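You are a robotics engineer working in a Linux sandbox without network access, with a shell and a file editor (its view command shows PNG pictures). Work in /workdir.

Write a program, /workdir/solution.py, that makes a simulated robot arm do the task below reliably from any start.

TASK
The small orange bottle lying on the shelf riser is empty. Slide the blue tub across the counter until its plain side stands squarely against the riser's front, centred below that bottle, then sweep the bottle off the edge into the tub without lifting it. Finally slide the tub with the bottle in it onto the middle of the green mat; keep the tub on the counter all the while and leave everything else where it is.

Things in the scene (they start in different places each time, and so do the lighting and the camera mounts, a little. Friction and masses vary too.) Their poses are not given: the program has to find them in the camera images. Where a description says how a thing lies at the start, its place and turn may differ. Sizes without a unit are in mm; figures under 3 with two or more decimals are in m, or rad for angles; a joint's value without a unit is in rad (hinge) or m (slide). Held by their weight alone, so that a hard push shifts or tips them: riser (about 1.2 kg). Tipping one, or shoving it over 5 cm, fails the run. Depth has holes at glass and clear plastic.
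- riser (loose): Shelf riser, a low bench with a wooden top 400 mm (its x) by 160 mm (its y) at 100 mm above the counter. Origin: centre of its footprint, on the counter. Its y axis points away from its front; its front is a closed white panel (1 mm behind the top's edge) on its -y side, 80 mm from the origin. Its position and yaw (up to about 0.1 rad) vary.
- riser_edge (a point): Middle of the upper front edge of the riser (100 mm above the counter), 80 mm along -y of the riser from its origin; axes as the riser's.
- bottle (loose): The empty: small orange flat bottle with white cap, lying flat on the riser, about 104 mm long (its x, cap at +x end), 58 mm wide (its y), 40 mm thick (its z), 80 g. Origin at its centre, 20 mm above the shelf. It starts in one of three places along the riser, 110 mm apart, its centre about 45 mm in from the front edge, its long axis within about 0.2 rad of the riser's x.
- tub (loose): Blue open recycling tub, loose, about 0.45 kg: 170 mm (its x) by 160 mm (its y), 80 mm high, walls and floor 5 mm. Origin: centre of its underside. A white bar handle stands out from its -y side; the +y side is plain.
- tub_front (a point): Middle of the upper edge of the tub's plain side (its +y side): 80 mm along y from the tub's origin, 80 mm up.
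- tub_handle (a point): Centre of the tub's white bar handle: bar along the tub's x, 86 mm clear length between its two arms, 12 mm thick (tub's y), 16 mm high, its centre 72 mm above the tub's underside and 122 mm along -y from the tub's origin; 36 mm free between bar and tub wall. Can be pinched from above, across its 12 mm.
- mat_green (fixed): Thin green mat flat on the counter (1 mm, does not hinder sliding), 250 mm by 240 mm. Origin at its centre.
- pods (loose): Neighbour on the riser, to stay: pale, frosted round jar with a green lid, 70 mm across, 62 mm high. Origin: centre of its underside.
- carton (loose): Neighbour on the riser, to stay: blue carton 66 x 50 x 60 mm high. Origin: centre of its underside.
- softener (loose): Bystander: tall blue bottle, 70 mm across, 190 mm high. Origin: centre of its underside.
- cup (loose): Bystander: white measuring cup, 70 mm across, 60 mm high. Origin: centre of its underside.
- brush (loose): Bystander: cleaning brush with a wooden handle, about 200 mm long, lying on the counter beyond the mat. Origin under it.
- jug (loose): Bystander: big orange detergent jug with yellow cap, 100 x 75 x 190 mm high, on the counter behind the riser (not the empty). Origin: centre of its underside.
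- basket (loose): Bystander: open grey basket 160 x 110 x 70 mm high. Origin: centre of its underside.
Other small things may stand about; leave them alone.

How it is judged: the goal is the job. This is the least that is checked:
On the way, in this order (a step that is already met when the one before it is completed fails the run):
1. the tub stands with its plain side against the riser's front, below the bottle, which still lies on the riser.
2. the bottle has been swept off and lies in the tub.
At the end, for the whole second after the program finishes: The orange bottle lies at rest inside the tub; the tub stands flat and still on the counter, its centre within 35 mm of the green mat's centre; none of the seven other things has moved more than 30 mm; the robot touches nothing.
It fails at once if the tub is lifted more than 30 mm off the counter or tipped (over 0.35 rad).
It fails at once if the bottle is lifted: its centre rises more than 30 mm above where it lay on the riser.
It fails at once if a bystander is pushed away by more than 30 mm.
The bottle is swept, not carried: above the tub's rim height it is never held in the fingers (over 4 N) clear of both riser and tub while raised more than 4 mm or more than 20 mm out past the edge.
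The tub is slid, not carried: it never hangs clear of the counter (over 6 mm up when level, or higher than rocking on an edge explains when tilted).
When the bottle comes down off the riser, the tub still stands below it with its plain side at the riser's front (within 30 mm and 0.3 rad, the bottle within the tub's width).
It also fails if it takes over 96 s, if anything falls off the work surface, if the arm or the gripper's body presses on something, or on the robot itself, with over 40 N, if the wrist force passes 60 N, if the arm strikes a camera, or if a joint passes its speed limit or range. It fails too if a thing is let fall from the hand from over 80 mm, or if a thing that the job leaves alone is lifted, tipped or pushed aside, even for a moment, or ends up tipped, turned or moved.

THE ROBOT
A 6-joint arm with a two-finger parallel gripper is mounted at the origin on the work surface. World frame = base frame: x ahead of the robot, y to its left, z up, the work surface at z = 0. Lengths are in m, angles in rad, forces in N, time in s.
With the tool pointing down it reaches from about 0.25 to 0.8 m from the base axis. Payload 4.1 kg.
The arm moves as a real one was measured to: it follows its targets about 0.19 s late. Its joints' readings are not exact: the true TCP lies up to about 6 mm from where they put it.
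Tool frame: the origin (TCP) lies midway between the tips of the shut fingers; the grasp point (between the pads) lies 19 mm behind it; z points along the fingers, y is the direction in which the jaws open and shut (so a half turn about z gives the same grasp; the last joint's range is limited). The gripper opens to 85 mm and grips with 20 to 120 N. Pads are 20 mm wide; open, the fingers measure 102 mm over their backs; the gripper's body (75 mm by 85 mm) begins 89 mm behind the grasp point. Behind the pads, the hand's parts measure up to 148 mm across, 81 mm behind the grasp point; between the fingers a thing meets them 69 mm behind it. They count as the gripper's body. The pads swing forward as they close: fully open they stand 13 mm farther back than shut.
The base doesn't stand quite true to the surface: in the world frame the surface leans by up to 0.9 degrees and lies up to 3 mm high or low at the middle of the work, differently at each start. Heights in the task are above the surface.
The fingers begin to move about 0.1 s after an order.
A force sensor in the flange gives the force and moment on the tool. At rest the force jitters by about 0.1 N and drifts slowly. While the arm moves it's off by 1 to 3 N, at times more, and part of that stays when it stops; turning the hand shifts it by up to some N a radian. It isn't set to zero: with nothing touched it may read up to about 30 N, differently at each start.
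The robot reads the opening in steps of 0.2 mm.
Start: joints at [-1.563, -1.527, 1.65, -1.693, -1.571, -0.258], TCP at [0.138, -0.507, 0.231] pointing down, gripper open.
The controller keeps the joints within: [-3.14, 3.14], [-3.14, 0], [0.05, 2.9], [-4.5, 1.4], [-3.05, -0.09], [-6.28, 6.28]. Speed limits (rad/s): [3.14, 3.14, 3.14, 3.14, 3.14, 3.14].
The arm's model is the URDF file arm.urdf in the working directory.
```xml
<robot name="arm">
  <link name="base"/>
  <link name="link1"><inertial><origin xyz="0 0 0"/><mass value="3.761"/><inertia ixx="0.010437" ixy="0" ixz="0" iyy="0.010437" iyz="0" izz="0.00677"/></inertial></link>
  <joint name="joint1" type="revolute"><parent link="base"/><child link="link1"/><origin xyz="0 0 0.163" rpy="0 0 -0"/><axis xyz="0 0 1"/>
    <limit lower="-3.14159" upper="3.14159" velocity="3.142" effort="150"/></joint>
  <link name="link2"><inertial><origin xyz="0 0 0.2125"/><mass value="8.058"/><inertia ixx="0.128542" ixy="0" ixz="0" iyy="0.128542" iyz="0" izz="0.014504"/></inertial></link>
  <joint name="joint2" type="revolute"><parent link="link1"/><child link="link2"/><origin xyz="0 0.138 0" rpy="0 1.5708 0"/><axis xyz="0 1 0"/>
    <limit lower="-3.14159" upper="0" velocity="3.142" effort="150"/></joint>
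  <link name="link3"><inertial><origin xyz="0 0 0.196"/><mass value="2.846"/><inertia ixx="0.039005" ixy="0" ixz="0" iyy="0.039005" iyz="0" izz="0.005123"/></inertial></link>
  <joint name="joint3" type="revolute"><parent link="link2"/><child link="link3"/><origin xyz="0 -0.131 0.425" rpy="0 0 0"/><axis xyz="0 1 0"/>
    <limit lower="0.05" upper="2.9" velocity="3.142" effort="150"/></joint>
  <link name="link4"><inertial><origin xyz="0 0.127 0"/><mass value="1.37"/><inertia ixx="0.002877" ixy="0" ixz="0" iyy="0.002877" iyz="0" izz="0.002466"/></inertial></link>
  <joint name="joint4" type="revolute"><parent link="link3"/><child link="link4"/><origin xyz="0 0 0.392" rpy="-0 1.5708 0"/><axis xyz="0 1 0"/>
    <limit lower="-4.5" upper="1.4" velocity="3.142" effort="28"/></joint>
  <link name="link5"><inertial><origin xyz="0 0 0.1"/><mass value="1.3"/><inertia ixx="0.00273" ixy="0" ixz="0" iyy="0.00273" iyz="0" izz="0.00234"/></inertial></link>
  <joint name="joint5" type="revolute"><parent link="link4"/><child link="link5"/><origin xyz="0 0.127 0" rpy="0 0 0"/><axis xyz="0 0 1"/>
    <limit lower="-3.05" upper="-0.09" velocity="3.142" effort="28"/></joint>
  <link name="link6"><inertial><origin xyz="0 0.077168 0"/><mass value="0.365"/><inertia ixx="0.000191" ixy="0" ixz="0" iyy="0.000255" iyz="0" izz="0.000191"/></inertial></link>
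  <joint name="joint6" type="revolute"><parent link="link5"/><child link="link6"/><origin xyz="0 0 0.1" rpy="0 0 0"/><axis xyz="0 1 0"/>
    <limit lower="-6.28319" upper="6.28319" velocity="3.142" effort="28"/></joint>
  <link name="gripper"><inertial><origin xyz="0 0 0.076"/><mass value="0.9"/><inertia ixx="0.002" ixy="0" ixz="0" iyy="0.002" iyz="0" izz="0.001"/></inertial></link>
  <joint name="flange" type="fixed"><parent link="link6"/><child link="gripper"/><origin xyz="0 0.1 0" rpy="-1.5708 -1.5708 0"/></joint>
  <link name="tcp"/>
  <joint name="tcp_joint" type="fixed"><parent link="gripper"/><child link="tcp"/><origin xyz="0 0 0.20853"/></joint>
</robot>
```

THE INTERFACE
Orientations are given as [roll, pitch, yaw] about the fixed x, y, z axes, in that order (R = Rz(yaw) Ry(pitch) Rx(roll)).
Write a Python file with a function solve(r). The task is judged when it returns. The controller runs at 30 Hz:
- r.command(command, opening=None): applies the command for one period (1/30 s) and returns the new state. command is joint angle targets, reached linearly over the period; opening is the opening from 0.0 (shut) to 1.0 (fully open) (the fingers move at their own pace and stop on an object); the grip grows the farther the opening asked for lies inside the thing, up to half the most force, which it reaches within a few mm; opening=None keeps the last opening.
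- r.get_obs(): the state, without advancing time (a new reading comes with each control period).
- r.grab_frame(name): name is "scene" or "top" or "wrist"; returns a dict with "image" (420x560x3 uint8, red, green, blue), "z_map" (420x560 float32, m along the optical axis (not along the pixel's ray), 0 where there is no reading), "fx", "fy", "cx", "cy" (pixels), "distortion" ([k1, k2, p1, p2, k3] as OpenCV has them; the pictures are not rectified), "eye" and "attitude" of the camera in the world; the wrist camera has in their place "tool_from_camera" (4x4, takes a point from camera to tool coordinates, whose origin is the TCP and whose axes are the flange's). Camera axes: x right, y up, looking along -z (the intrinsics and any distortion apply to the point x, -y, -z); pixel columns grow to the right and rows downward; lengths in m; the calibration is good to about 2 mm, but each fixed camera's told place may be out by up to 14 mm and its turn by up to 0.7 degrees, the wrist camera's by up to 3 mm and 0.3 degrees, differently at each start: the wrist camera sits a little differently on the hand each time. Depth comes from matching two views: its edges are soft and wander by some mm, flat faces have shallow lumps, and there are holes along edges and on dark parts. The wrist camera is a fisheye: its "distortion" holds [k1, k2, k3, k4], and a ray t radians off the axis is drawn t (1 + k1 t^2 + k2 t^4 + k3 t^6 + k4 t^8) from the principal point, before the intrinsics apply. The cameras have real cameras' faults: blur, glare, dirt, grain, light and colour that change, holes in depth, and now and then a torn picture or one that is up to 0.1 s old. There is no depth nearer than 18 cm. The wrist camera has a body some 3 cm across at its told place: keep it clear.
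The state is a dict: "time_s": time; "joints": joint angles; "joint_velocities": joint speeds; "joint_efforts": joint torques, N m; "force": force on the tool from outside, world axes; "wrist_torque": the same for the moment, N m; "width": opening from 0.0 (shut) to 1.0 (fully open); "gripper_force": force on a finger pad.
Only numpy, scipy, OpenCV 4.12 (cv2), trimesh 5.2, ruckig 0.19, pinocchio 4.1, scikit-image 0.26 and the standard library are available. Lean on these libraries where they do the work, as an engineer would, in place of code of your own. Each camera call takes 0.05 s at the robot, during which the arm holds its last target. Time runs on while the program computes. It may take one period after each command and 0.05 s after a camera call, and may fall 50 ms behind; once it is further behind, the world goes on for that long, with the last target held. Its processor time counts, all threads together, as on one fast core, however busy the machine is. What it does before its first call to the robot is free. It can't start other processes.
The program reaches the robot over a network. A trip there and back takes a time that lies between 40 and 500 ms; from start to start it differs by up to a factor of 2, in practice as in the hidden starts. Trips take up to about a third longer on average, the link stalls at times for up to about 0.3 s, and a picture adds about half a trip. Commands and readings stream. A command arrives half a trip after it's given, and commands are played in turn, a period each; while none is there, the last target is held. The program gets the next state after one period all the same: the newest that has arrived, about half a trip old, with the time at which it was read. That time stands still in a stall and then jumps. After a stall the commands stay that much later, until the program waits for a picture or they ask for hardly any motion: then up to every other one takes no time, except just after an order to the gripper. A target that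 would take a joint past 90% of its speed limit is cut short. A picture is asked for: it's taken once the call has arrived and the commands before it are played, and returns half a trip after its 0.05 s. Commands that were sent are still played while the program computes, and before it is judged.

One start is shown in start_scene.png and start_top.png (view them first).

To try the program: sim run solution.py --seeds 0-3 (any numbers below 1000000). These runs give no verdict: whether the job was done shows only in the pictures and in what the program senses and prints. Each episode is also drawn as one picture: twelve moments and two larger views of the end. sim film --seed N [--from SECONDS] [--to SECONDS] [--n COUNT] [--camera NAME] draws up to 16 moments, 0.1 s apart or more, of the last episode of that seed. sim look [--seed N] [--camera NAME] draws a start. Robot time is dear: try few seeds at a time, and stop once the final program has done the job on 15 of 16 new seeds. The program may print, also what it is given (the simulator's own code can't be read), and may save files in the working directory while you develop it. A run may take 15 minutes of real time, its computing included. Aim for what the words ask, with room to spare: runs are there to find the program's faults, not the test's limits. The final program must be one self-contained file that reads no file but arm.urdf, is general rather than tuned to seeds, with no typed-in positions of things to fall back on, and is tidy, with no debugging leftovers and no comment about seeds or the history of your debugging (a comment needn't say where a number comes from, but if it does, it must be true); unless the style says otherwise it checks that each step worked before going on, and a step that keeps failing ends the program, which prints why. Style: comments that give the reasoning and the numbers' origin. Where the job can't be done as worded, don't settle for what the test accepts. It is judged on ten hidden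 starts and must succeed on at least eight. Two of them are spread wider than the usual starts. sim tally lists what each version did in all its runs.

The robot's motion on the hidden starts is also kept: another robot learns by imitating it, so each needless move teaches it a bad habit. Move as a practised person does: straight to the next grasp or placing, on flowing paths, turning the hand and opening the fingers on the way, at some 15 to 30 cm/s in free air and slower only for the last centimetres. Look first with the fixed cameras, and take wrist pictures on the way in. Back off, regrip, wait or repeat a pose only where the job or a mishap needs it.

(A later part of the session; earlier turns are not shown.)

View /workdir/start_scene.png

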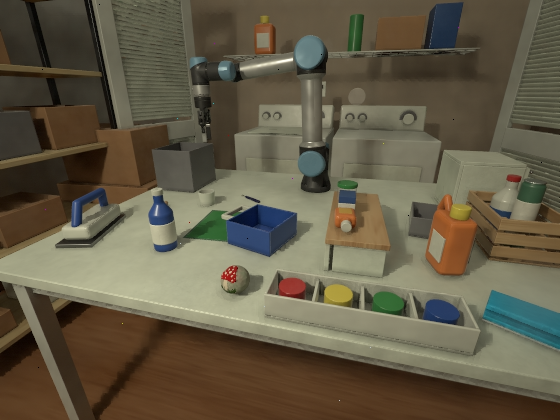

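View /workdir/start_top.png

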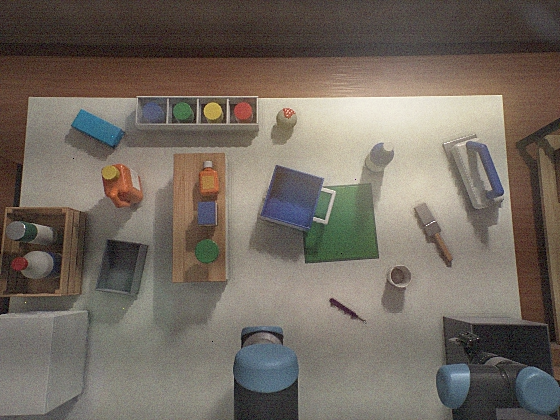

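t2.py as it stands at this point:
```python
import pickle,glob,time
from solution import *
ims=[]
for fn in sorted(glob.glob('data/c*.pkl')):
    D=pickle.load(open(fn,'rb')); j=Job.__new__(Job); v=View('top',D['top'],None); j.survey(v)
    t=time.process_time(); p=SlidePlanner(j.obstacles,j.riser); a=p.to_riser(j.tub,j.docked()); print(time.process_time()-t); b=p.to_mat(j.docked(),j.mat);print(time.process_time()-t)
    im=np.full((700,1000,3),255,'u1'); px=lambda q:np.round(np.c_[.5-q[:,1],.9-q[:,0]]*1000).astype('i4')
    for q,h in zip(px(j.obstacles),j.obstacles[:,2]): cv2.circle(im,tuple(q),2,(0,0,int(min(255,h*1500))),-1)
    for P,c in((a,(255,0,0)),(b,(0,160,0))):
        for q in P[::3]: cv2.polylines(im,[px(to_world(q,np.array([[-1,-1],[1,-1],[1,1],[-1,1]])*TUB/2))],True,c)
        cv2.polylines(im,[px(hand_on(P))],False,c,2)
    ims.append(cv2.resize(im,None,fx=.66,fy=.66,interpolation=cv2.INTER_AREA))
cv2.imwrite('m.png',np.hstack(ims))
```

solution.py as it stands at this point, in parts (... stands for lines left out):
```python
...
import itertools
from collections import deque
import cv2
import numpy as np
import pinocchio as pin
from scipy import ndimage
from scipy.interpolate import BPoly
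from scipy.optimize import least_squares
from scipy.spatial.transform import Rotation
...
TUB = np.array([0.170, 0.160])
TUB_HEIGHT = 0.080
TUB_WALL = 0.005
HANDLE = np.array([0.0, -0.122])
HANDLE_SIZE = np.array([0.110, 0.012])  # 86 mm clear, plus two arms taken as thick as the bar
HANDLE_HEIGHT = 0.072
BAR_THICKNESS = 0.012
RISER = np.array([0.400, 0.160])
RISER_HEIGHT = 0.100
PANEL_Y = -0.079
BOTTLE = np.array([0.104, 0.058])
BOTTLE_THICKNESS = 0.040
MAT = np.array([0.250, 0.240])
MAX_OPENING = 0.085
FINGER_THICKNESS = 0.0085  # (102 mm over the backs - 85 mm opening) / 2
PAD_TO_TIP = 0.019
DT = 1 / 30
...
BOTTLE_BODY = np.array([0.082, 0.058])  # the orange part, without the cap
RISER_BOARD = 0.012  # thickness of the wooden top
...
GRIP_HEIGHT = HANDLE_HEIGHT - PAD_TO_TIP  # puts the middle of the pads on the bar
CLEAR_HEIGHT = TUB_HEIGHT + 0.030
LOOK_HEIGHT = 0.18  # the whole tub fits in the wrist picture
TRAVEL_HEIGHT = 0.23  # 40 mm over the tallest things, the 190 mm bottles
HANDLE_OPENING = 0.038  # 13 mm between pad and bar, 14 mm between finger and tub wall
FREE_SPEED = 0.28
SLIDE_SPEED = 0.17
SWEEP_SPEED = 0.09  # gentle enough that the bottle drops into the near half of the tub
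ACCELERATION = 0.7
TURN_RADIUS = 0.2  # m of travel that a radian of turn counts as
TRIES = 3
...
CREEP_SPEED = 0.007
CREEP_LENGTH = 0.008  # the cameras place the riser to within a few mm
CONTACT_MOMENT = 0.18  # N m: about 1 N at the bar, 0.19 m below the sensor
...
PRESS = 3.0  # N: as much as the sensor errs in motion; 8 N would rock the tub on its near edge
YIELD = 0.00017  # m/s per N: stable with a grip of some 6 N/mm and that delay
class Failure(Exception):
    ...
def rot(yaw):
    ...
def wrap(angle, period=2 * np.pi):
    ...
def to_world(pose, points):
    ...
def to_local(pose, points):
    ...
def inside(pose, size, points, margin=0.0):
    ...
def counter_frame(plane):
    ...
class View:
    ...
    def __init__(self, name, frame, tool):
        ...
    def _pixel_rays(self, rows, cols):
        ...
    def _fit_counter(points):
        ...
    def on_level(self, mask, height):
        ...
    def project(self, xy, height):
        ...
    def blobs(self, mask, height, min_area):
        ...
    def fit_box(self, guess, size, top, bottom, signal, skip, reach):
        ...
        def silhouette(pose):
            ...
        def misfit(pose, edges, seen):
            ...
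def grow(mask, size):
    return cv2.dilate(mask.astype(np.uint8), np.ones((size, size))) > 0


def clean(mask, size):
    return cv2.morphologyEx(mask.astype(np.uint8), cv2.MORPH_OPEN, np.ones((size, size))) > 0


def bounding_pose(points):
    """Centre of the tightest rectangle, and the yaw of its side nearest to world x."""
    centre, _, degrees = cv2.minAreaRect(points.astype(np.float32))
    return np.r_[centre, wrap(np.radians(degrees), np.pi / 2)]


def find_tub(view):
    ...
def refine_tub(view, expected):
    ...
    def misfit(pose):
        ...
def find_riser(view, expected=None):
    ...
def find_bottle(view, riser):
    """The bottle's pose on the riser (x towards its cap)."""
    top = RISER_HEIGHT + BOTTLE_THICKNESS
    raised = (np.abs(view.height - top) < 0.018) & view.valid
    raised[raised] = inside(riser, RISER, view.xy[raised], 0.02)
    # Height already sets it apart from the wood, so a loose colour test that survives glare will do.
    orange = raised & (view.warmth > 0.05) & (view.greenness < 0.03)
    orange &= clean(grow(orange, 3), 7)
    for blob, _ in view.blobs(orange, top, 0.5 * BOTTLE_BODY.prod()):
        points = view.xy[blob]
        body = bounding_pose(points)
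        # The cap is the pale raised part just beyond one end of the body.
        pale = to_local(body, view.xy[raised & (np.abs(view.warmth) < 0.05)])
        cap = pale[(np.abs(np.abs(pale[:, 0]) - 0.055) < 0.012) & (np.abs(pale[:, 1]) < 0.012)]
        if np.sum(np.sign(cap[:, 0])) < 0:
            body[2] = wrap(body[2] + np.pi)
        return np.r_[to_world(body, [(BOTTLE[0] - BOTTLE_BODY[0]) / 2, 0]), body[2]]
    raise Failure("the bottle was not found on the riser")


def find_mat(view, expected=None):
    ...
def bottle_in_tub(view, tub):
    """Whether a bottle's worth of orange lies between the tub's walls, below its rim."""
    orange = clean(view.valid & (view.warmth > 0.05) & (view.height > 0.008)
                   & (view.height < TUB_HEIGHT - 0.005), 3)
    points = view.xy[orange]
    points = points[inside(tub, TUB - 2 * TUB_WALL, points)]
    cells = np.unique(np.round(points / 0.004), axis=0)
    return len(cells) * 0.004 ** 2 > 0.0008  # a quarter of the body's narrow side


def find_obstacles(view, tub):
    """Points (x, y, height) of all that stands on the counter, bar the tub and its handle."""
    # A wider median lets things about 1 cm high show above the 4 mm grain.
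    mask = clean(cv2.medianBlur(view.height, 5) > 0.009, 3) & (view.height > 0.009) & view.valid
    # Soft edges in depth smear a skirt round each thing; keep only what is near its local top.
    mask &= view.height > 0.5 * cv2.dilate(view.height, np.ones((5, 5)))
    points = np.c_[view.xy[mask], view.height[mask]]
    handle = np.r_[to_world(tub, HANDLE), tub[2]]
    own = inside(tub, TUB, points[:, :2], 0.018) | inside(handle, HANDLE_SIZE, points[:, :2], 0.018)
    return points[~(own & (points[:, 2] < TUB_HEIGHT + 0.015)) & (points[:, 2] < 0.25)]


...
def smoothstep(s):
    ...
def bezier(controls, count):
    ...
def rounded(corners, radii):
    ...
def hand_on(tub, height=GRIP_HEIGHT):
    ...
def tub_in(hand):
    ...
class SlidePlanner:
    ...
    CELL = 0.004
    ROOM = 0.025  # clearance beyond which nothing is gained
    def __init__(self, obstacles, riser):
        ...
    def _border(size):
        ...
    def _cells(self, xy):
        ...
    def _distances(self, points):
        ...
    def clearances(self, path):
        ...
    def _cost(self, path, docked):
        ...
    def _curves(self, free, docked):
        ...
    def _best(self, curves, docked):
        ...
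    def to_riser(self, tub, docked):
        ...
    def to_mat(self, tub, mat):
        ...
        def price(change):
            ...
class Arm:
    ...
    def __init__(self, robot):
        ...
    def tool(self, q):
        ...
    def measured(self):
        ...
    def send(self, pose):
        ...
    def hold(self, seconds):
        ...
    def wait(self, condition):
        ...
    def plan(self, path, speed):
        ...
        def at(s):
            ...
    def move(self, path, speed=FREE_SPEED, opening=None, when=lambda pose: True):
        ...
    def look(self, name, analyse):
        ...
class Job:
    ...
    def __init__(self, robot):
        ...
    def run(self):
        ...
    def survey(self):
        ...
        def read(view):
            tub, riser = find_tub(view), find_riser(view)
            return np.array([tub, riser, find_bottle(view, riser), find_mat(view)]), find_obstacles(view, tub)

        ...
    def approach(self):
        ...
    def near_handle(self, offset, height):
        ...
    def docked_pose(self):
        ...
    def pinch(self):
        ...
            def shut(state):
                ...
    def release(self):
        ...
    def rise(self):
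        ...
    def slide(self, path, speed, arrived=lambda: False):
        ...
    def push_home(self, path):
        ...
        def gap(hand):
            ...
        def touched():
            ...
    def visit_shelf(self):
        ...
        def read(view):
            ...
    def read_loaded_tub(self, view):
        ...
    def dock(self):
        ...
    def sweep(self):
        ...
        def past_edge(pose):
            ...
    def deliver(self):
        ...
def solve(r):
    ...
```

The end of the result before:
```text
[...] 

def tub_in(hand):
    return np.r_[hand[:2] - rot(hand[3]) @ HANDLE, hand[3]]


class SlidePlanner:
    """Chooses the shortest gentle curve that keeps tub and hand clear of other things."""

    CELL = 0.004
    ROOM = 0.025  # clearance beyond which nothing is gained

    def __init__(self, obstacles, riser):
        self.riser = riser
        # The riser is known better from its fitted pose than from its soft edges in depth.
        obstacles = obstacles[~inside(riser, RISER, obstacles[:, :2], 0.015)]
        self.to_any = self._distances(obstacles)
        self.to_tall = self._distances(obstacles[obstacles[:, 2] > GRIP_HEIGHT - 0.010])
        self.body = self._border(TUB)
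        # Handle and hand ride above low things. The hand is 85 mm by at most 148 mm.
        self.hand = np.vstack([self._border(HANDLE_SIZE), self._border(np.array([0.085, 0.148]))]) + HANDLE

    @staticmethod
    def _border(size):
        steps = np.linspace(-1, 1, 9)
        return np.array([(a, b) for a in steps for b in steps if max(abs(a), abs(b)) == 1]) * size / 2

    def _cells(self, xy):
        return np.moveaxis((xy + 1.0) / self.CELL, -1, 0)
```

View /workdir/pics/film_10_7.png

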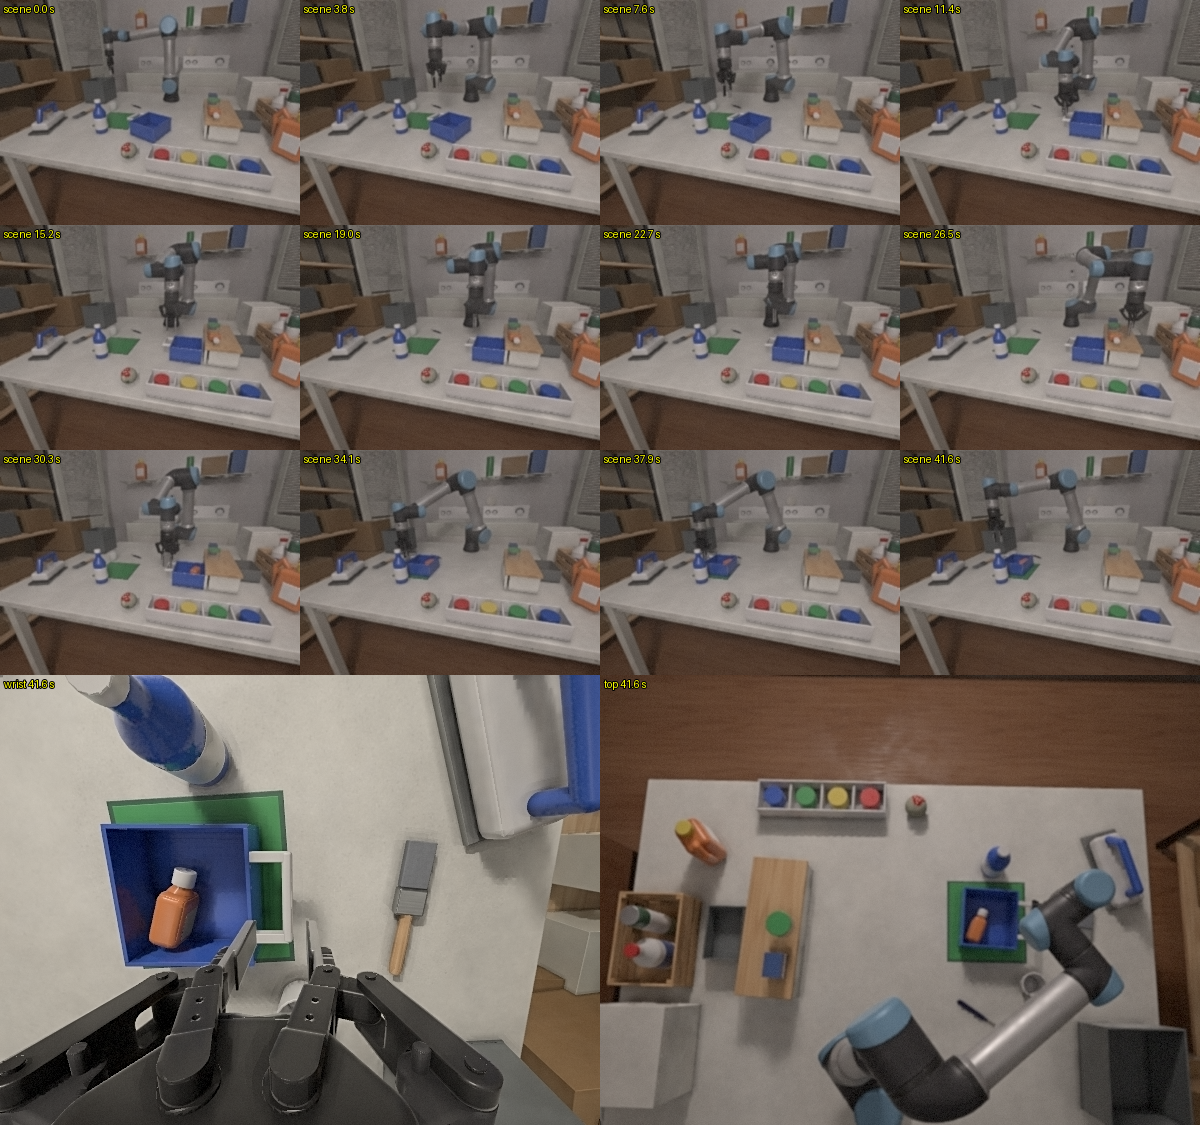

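```bash
cd /workdir; python - <<'E'
s=open('solution.py').read()
def rep(a,b):
    global s
    assert s.count(a)==1,a
    s=s.replace(a,b)
rep("def find_obstacles(view, tub):","def find_obstacles(view, tub, mat):")
rep("""    handle = np.r_[to_world(tub, HANDLE), tub[2]]
    own =""","""    # Flatter things, such as a pen, show only as narrow dark marks on the open counter.
    grey = view.colour.mean(axis=2)
    dark = grey < 0.55 * cv2.morphologyEx(grey, cv2.MORPH_CLOSE, np.ones((11, 11)))
    dark &= ~grow(np.abs(view.height) > 0.02, 9)
    marks = view.on_level(remove_specks(dark, 20), 0.0)
    points = np.vstack([points, np.insert(marks[~inside(mat, MAT, marks, 0.01)], 2, 0.005, axis=1)])
    handle = np.r_[to_world(tub, HANDLE), tub[2]]
    own =""")
rep("def bounding_pose",'''def remove_specks(mask, pixels):
    _, labels, stats, _ = cv2.connectedComponentsWithStats(mask.astype(np.uint8))
    return mask & (stats[labels, cv2.CC_STAT_AREA] >= pixels)


def bounding_pose''')
rep("""            tub, riser = find_tub(view), find_riser(view)
            return np.array([tub, riser, find_bottle(view, riser), find_mat(view)]), find_obstacles(view, tub)""","""            tub, riser, mat = find_tub(view), find_riser(view), find_mat(view)
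            return np.array([tub, riser, find_bottle(view, riser), mat]), find_obstacles(view, tub, mat)""")
rep("""        points = view.xy[blob]
        body = bounding_pose(points)
""","""        body = bounding_pose(view.xy[blob])
""")
rep("# a quarter of the body's narrow side","# a quarter of the body's narrow side, 82 by 40 mm")
open('solution.py','w').write(s)
E
cat > t2.py <<'E'
import pickle,glob,time
from solution import *
ims=[]
for fn in sorted(glob.glob('data/[rf]*.pkl'))[:6]:
    log,views=pickle.load(open(fn,'rb')); j=Job.__new__(Job); v=View('top',views[0][2],None)
    j.tub,j.riser,j.mat=find_tub(v),find_riser(v),find_mat(v); j.bottle=find_bottle(v,j.riser); j.obstacles=find_obstacles(v,j.tub,j.mat)
    p=SlidePlanner(j.obstacles,j.riser); a=p.to_riser(j.tub,j.docked_pose()); b=p.to_mat(j.docked_pose(),j.mat)
    im=np.full((800,1100,3),255,'u1'); px=lambda q:np.round(np.c_[.5-q[:,1],.9-q[:,0]]*1000).astype('i4')
    for q,h in zip(px(j.obstacles),j.obstacles[:,2]): cv2.circle(im,tuple(q),2,(255,0,255) if h<.006 else (0,0,int(min(255,h*1500))),-1)
    for P,c in((a,(255,0,0)),(b,(0,160,0))):
        for q in P[::3]: cv2.polylines(im,[px(to_world(q,np.array([[-1,-1],[1,-1],[1,1],[-1,1]])*TUB/2))],True,c)
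    ims.append(cv2.resize(im,None,fx=.55,fy=.55,interpolation=cv2.INTER_AREA))
cv2.imwrite('m.png',np.vstack([np.hstack(ims[:3]),np.hstack(ims[3:])]))
E
python t2.py; sed -n '430,$p' solution.py
```

View /workdir/m.png

```text
        return np.moveaxis((xy + 1.0) / self.CELL, -1, 0)

    def _distances(self, points):
        free = np.ones((round(2.0 / self.CELL),) * 2, np.uint8)
        points = points[np.abs(points[:, :2]).max(axis=1) < 0.99]
        free[tuple(np.round(self._cells(points[:, :2])).astype(int))] = 0
        return cv2.distanceTransform(free, cv2.DIST_L2, 5) * self.CELL

    def clearances(self, path):
        """For each tub pose, the room to the other things and to the riser."""
        c, s = np.cos(path[:, 2:]), np.sin(path[:, 2:])
        body, hand = (path[:, None, :2] + np.dstack([c * p[:, 0] - s * p[:, 1], s * p[:, 0] + c * p[:, 1]])
                      for p in (self.body, self.hand))
        others = np.minimum(ndimage.map_coordinates(self.to_any, self._cells(body), order=1).min(axis=1),
                            ndimage.map_coordinates(self.to_tall, self._cells(hand), order=1).min(axis=1))
        return others, (np.abs(to_local(self.riser, body)) - RISER / 2).max(axis=2).min(axis=1)

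    def _cost(self, path, docked):
        others, riser = self.clearances(path)
        # Close to the docked pose the riser is meant to be near, in step with the distance.
        wanted = np.minimum(0.020, 0.5 * np.linalg.norm((path - docked) * [1, 1, 0.2], axis=1))
        crowding = np.maximum(self.ROOM - others, 0) / self.ROOM
        scraping = np.maximum(wanted - riser, 0) / 0.020
        length = np.linalg.norm(np.diff(hand_on(path) * [1, 1, 1, 0.1], axis=0), axis=1).sum()
        return length + sum(0.5 * (x ** 2).max() + 0.5 * (x ** 2).mean() for x in (crowding, scraping))

    def _curves(self, free, docked):
        """Curves from a pose in the open to the docked one, arriving head-on and already turned."""
        across, inward = rot(docked[2]).T
        span = np.linalg.norm(docked[:2] - free[:2])
        s = np.linspace(0, 1, 40)
        for bow, lead, turned in itertools.product((0, -0.3, 0.3, -0.6, 0.6), (0.3, 0.6), (0.75, 0.4)):
            first = free[:2] + 0.2 * (docked[:2] - free[:2]) + bow * span * across
            xy = bezier([free[:2], first, docked[:2] - lead * span * inward, docked[:2]], len(s))
            yield np.c_[xy, free[2] + wrap(docked[2] - free[2]) * smoothstep(s / turned)]

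    def _best(self, curves, docked):
        path = min(curves, key=lambda curve: self._cost(curve, docked))
        room = self.clearances(path)[0]
        if room.min() < min(0.004, room[0], room[-1]):
            raise Failure("there is no clear way to slide the tub")
        return path

    def to_riser(self, tub, docked):
        return self._best(self._curves(tub, docked), docked)

    def to_mat(self, tub, mat):
        """The tub keeps its turn and goes to the very middle unless something stands close by."""
        def price(change):
            room = self.clearances((np.r_[mat[:2], tub[2]] + change)[None])[0][0]
            return (np.maximum(self.ROOM - room, 0) / self.ROOM) ** 2 + np.linalg.norm(change * [15, 15, 0.4])

        shifts = (0, -0.007, 0.007)
        change = min(map(np.array, itertools.product(shifts, shifts, (0, -0.1, 0.1, -0.2, 0.2))), key=price)
        goal = np.r_[mat[:2], tub[2]] + change
        return self._best((curve[::-1] for curve in self._curves(goal, tub)), tub)


# ----------------------------------------------------------------------- motion

class Arm:
    """Streams hand poses, given in counter coordinates, to the robot."""

    def __init__(self, robot):
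        self.robot = robot
        self.model = pin.buildModelFromUrdf("arm.urdf")
        self.data = self.model.createData()
        self.tcp = self.model.getFrameId("tcp")
        self.state = robot.get_obs()
        self.q = np.array(self.state["joints"])
        self.plane = self.plane_goal = np.zeros(3)
        self.opening = self.state["width"] * MAX_OPENING
        self.pose = self.measured()

    def tool(self, q):
        pin.framesForwardKinematics(self.model, self.data, np.asarray(q, float))
        return self.data.oMf[self.tcp].homogeneous

    def measured(self):
        tool = np.linalg.inv(counter_frame(self.plane)) @ self.tool(self.state["joints"])
        return np.r_[tool[:3, 3], np.arctan2(tool[1, 0], tool[0, 0])]

    def send(self, pose):
        """One control period towards `pose`, the fingers square to the counter."""
        self.plane = self.plane + 0.2 * (self.plane_goal - self.plane)  # a new plane is eased in
        goal = np.eye(4)
        goal[:3, :3], goal[:3, 3] = pin.rpy.rpyToMatrix(np.pi, 0, pose[3]), pose[:3]
        goal = counter_frame(self.plane) @ goal
        q = self.q.copy()
        for _ in range(10):
            tool = self.tool(q)
            error = np.r_[goal[:3, 3] - tool[:3, 3], pin.log3(goal[:3, :3] @ tool[:3, :3].T)]
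            if np.abs(error).max() < 1e-6:
                break
            q += np.linalg.solve(pin.computeFrameJacobian(
                self.model, self.data, q, self.tcp, pin.LOCAL_WORLD_ALIGNED), error)
        if np.abs(error).max() > 1e-4 or np.abs(q - self.q).max() > 2.5 * DT:
            raise Failure(f"the hand cannot reach {np.round(pose, 3)}")
        self.q, self.pose = q, np.array(pose)
        self.state = self.robot.command(q, self.opening / MAX_OPENING)

    def hold(self, seconds):
        for _ in range(round(seconds / DT)):
            self.send(self.pose)

    def wait(self, condition):
        """Hold still until the state meets `condition`; False if that takes over 2.5 s."""
        for _ in range(round(2.5 / DT)):
            self.send(self.pose)
            if condition(self.state):
                return True
        return False

    def plan(self, path, speed):
        """Poses a period apart from here along `path`; `speed` is a limit, or a function of the poses."""
        path = np.vstack([self.pose, path])
        metric = [1, 1, 1, TURN_RADIUS]
        run = np.r_[0, np.cumsum(np.linalg.norm(np.diff(path, axis=0) * metric, axis=1))]

        def at(s):
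            return np.column_stack([np.interp(s, run, column) for column in path.T])

        s, step = np.linspace(0, run[-1] + 1e-6, 400, retstep=True)
        bend = np.linalg.norm(ndimage.gaussian_filter1d(np.gradient(np.gradient(
            at(s) * metric, step, axis=0), step, axis=0), 6, axis=0), axis=1)
        limit = np.minimum(speed(at(s)) if callable(speed) else speed, np.sqrt(ACCELERATION / (bend + 1e-6)))
        limit[[0, -1]] = 0
        # The fastest speed from which every limit ahead and behind can be met.
        v = np.sqrt((limit ** 2 + 2 * ACCELERATION * np.abs(s[:, None] - s)).min(axis=1))
        t = np.r_[0, np.cumsum(2 * step / (v[1:] + v[:-1]))]
        poses = at(np.interp(np.arange(-DT, t[-1] + 3 * DT, DT), t, s))
        return ndimage.uniform_filter1d(poses, 5, axis=0, mode="nearest")  # softens the jerk

    def move(self, path, speed=FREE_SPEED, opening=None, when=lambda pose: True):
        """Follow a path, setting the fingers to `opening` on the way, once `when` allows it."""
        for pose in self.plan(path, speed):
            if opening is not None and when(pose):
                self.opening = opening
            self.send(pose)

    def look(self, name, analyse):
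        """Take a picture and analyse it; one that makes no sense is taken again."""
        if name == "wrist":
            self.hold(0.13)  # pictures can be 0.1 s old, so the lagging arm must be nearly still
        for tries_left in (3, 2, 1, 0):
            frame = self.robot.grab_frame(name)
            self.state = self.robot.get_obs()
            try:
                view = View(name, frame, self.tool(self.state["joints"]))
                result = analyse(view)
            except Failure:
                if not tries_left:
                    raise
            else:
                if name == "wrist":
                    self.plane_goal = view.plane
                return result


# ------------------------------------------------------------------------- task

class Job:
    """The three steps, each checked in a wrist picture and repeated only if it missed."""

    def __init__(self, robot):
        self.arm = Arm(robot)
        self.tub = self.riser = self.bottle = self.mat = self.obstacles = None
        self.unloaded = 0.0  # the wrist's upward force just before the pinch

    def run(self):
        self.survey()
        self.approach()
        self.dock()
        self.sweep()
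        self.deliver()

    def survey(self):
        """Map the counter from above, trusting it once two pictures agree."""
        def read(view):
            tub, riser, mat = find_tub(view), find_riser(view), find_mat(view)
            return np.array([tub, riser, find_bottle(view, riser), mat]), find_obstacles(view, tub, mat)

        seen = []
        for _ in range(5):
            poses, self.obstacles = self.arm.look("top", read)
            for earlier in seen:
                if np.abs(poses - earlier)[:, :2].max() < 0.006 and abs(poses[0, 2] - earlier[0, 2]) < 0.1:
                    self.tub, self.riser, self.bottle, self.mat = poses
                    return
            seen.append(poses)
        raise Failure("the overhead pictures do not agree with each other")

    def approach(self):
        """Go towards the handle and shift the overhead map to where the hand sees the tub.

        That map is out by up to 3 cm as a whole, but true to a millimetre or two within itself.
        """
        self.arm.move([self.near_handle([-0.04, 0.0], TRAVEL_HEIGHT)], opening=HANDLE_OPENING)
        tub = self.arm.look("wrist", lambda view: refine_tub(view, self.tub))
        shift = np.r_[tub[:2] - self.tub[:2], 0.0]
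        self.tub = tub
        self.riser, self.bottle, self.mat, self.obstacles = (
            thing + shift for thing in (self.riser, self.bottle, self.mat, self.obstacles))

    def near_handle(self, offset, height):
        return hand_on(np.r_[to_world(self.tub, offset), self.tub[2]], height)

    def docked_pose(self):
        along = to_local(self.riser, self.bottle[:2])[0]
        return np.r_[to_world(self.riser, [along, PANEL_Y - TUB[1] / 2]), self.riser[2]]

    def pinch(self):
        """Come down on the handle and shut on it."""
        arm = self.arm
        for _ in range(TRIES):
            # Aiming 2 mm outside the bar draws the tub off the riser rather than into it.
            above, grip = (self.near_handle([0.0, -0.002], h) for h in (CLEAR_HEIGHT + 0.02, GRIP_HEIGHT))
            arm.move(rounded([arm.pose, above, grip], [0.04]),
                     lambda poses: np.where(poses[:, 2] < TUB_HEIGHT, 0.12, FREE_SPEED), HANDLE_OPENING)
            arm.hold(0.1)
            arm.opening = 0.0
            idle = []

            def shut(state):
                if state["width"] * MAX_OPENING > 2 * BAR_THICKNESS:
                    idle.append(state["force"][2])
                return state["gripper_force"] > 40 or state["width"] < 0.02

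            # Squeezed between the soft pads, the 12 mm bar reads about 8 mm.
            if arm.wait(shut) and idle and 0.005 < arm.state["width"] * MAX_OPENING < BAR_THICKNESS + 0.004:
                self.unloaded = np.median(idle)
                return
            print("The pinch missed the handle.")
            self.release()
            self.rise()
            self.tub = arm.look("wrist", lambda view: refine_tub(view, self.tub))
        raise Failure("the handle could not be gripped")

    def release(self):
        self.arm.opening = HANDLE_OPENING
        if not self.arm.wait(lambda state: state["width"] * MAX_OPENING > BAR_THICKNESS + 0.002):
            raise Failure("the fingers did not open")

    def rise(self):
        self.arm.move([np.r_[self.arm.pose[:2], LOOK_HEIGHT, self.arm.pose[3]]])

    def slide(self, path, speed, arrived=lambda: False):
        """Steer the pinched tub along `path`, keeping it pressed lightly on the counter."""
        arm = self.arm
        trim = 0.0
        for pose in arm.plan(hand_on(path[1:]), speed):
            press = arm.state["force"][2] - self.unloaded
            if abs(press) > 35:
                self.release()
                raise Failure("the tub is jammed")
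            trim = np.clip(trim + YIELD * (press - PRESS) * DT, -0.005, 0.005)
            arm.send(pose + [0, 0, trim, 0])
            if arrived():
                break
        self.tub = tub_in(arm.pose)

    def push_home(self, path):
        """Slide to the riser, creeping over the last stretch until the wrist feels it."""
        docked = path[-1]
        recent = deque(maxlen=4)

        def gap(hand):
            return -to_local(docked, hand[..., :2])[..., 1] + HANDLE[1]

        def touched():
            # The moment about the bar is far steadier than the force, and jumps on contact.
            moment = self.arm.state["wrist_torque"][:2] @ rot(docked[2])[:, 0]
            if gap(self.arm.measured()) < CREEP_LENGTH + 0.002:
                recent.append(moment)
            return bool(recent) and max(recent) - moment > CONTACT_MOMENT

        beyond = np.r_[to_world(docked, [0.0, 0.007]), docked[2]]
        self.slide(np.vstack([path, beyond]),
                   lambda poses: np.where(gap(poses) < CREEP_LENGTH, CREEP_SPEED, SLIDE_SPEED), touched)

    def visit_shelf(self):
        """Go up and over the tub, shutting the fingers, to see tub, edge and bottle together."""
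        def read(view):
            tub, riser = refine_tub(view, self.tub), find_riser(view, self.riser)
            return tub, riser, find_bottle(view, riser)

        arm = self.arm
        up = np.r_[arm.pose[:2], max(arm.pose[2], CLEAR_HEIGHT + 0.045), arm.pose[3]]
        over = np.r_[to_world(self.tub, [-0.015, 0.07]), LOOK_HEIGHT + 0.015, self.tub[2]]
        arm.move(rounded([arm.pose, up, over], [0.05]), opening=0.0, when=lambda pose: pose[2] > CLEAR_HEIGHT)
        self.tub, self.riser, self.bottle = arm.look("wrist", read)

    def read_loaded_tub(self, view):
        tub = refine_tub(view, self.tub)
        if not bottle_in_tub(view, tub):
            raise Failure("the bottle is not seen in the tub")
        return tub

    def dock(self):
        """Stand the tub squarely against the riser, centred below the bottle."""
        for _ in range(TRIES):
            path = SlidePlanner(self.obstacles, self.riser).to_riser(self.tub, self.docked_pose())
            self.pinch()
            self.push_home(path)
            self.release()
            self.visit_shelf()
            aside, inward = to_local(self.docked_pose(), self.tub[:2])
            askew = wrap(self.tub[2] - self.riser[2])
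            print(f"Tub at the riser: gap {-1000 * inward:.1f} mm, {1000 * aside:.1f} mm off centre, "
                  f"{askew:.3f} rad askew.")
            # The tub is 56 mm wider inside than the bottle is long, so 15 mm aside leaves room.
            if -inward < 0.005 and abs(aside) < 0.015 and abs(askew) < 0.06:
                return
        raise Failure("the tub could not be set against the riser")

    def sweep(self):
        """Push the bottle over the edge with the back of the shut fingers, then on to the handle."""
        arm = self.arm
        low = RISER_HEIGHT + 0.011  # tips clear of the board, finger across the bottle's side
        high = RISER_HEIGHT + BOTTLE_THICKNESS + 0.035
        edge = -RISER[1] / 2

        def past_edge(pose):
            return pose[2] < high - 0.02 and to_local(self.riser, pose[:2])[1] < edge - 0.04

        for _ in range(TRIES):
            # The cap end is thin, so aim 6 mm towards the base; the 20 mm finger spans the doubt.
            along, middle = to_local(self.riser, to_world(self.bottle, [-0.006, 0.0]))
            turn = self.bottle[2] - self.riser[2]
            rear = middle + (BOTTLE_BODY * np.abs([np.sin(turn), np.cos(turn)])).sum() / 2
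            behind = rear + FINGER_THICKNESS + 0.022  # room for the finger, which thickens upwards
            stroke = [np.r_[to_world(self.riser, [along, y]), height, self.riser[2]]
                      for y, height in ((behind, high), (behind, low), (edge - 0.010, low))]
            path = rounded([arm.pose, *stroke, self.near_handle([-0.02, 0.03], LOOK_HEIGHT)], [0.03, 0.016, 0.02])
            arm.move(path, lambda poses: np.where(poses[:, 2] < low + 0.003, SWEEP_SPEED, FREE_SPEED),
                     opening=HANDLE_OPENING, when=past_edge)
            try:
                self.tub = arm.look("wrist", self.read_loaded_tub)
            except Failure as failure:
                print(f"After the sweep {failure}.")
                self.visit_shelf()
            else:
                print("The bottle is in the tub.")
                return
        raise Failure("the bottle could not be swept into the tub")

    def deliver(self):
        """Draw the loaded tub onto the middle of the mat and leave it there."""
        arm = self.arm
        for _ in range(TRIES):
            path = SlidePlanner(self.obstacles, self.riser).to_mat(self.tub, self.mat)
            self.pinch()
            self.slide(path, SLIDE_SPEED)
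            arm.hold(0.1)  # the arm is 0.19 s late and the fingers only 0.1 s
            self.release()
            self.rise()
            self.tub, self.mat = arm.look(
                "wrist", lambda view: (self.read_loaded_tub(view), find_mat(view, self.mat)))
            miss = np.linalg.norm(self.tub[:2] - self.mat[:2])
            print(f"Tub on the mat, {1000 * miss:.1f} mm from its middle.")
            if miss < 0.020:
                return
        raise Failure("the tub could not be centred on the mat")


def solve(r):
    try:
        Job(r).run()
    except Failure as failure:
        print(f"Stopped: {failure}.")
Traceback (most recent call last):
  File "/workdir/t2.py", line 7, in <module>
    p=SlidePlanner(j.obstacles,j.riser); a=p.to_riser(j.tub,j.docked_pose()); b=p.to_mat(j.docked_pose(),j.mat)
                                                                                ~~~~~~~~^^^^^^^^^^^^^^^^^^^^^^^
  File "/workdir/solution.py", line 485, in to_mat
    return self._best((curve[::-1] for curve in self._curves(goal, tub)), tub)
           ~~~~~~~~~~^^^^^^^^^^^^^^^^^^^^^^^^^^^^^^^^^^^^^^^^^^^^^^^^^^^^^^^^^
  File "/workdir/solution.py", line 470, in _best
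    raise Failure("there is no clear way to slide the tub")
solution.Failure: there is no clear way to slide the tub
```

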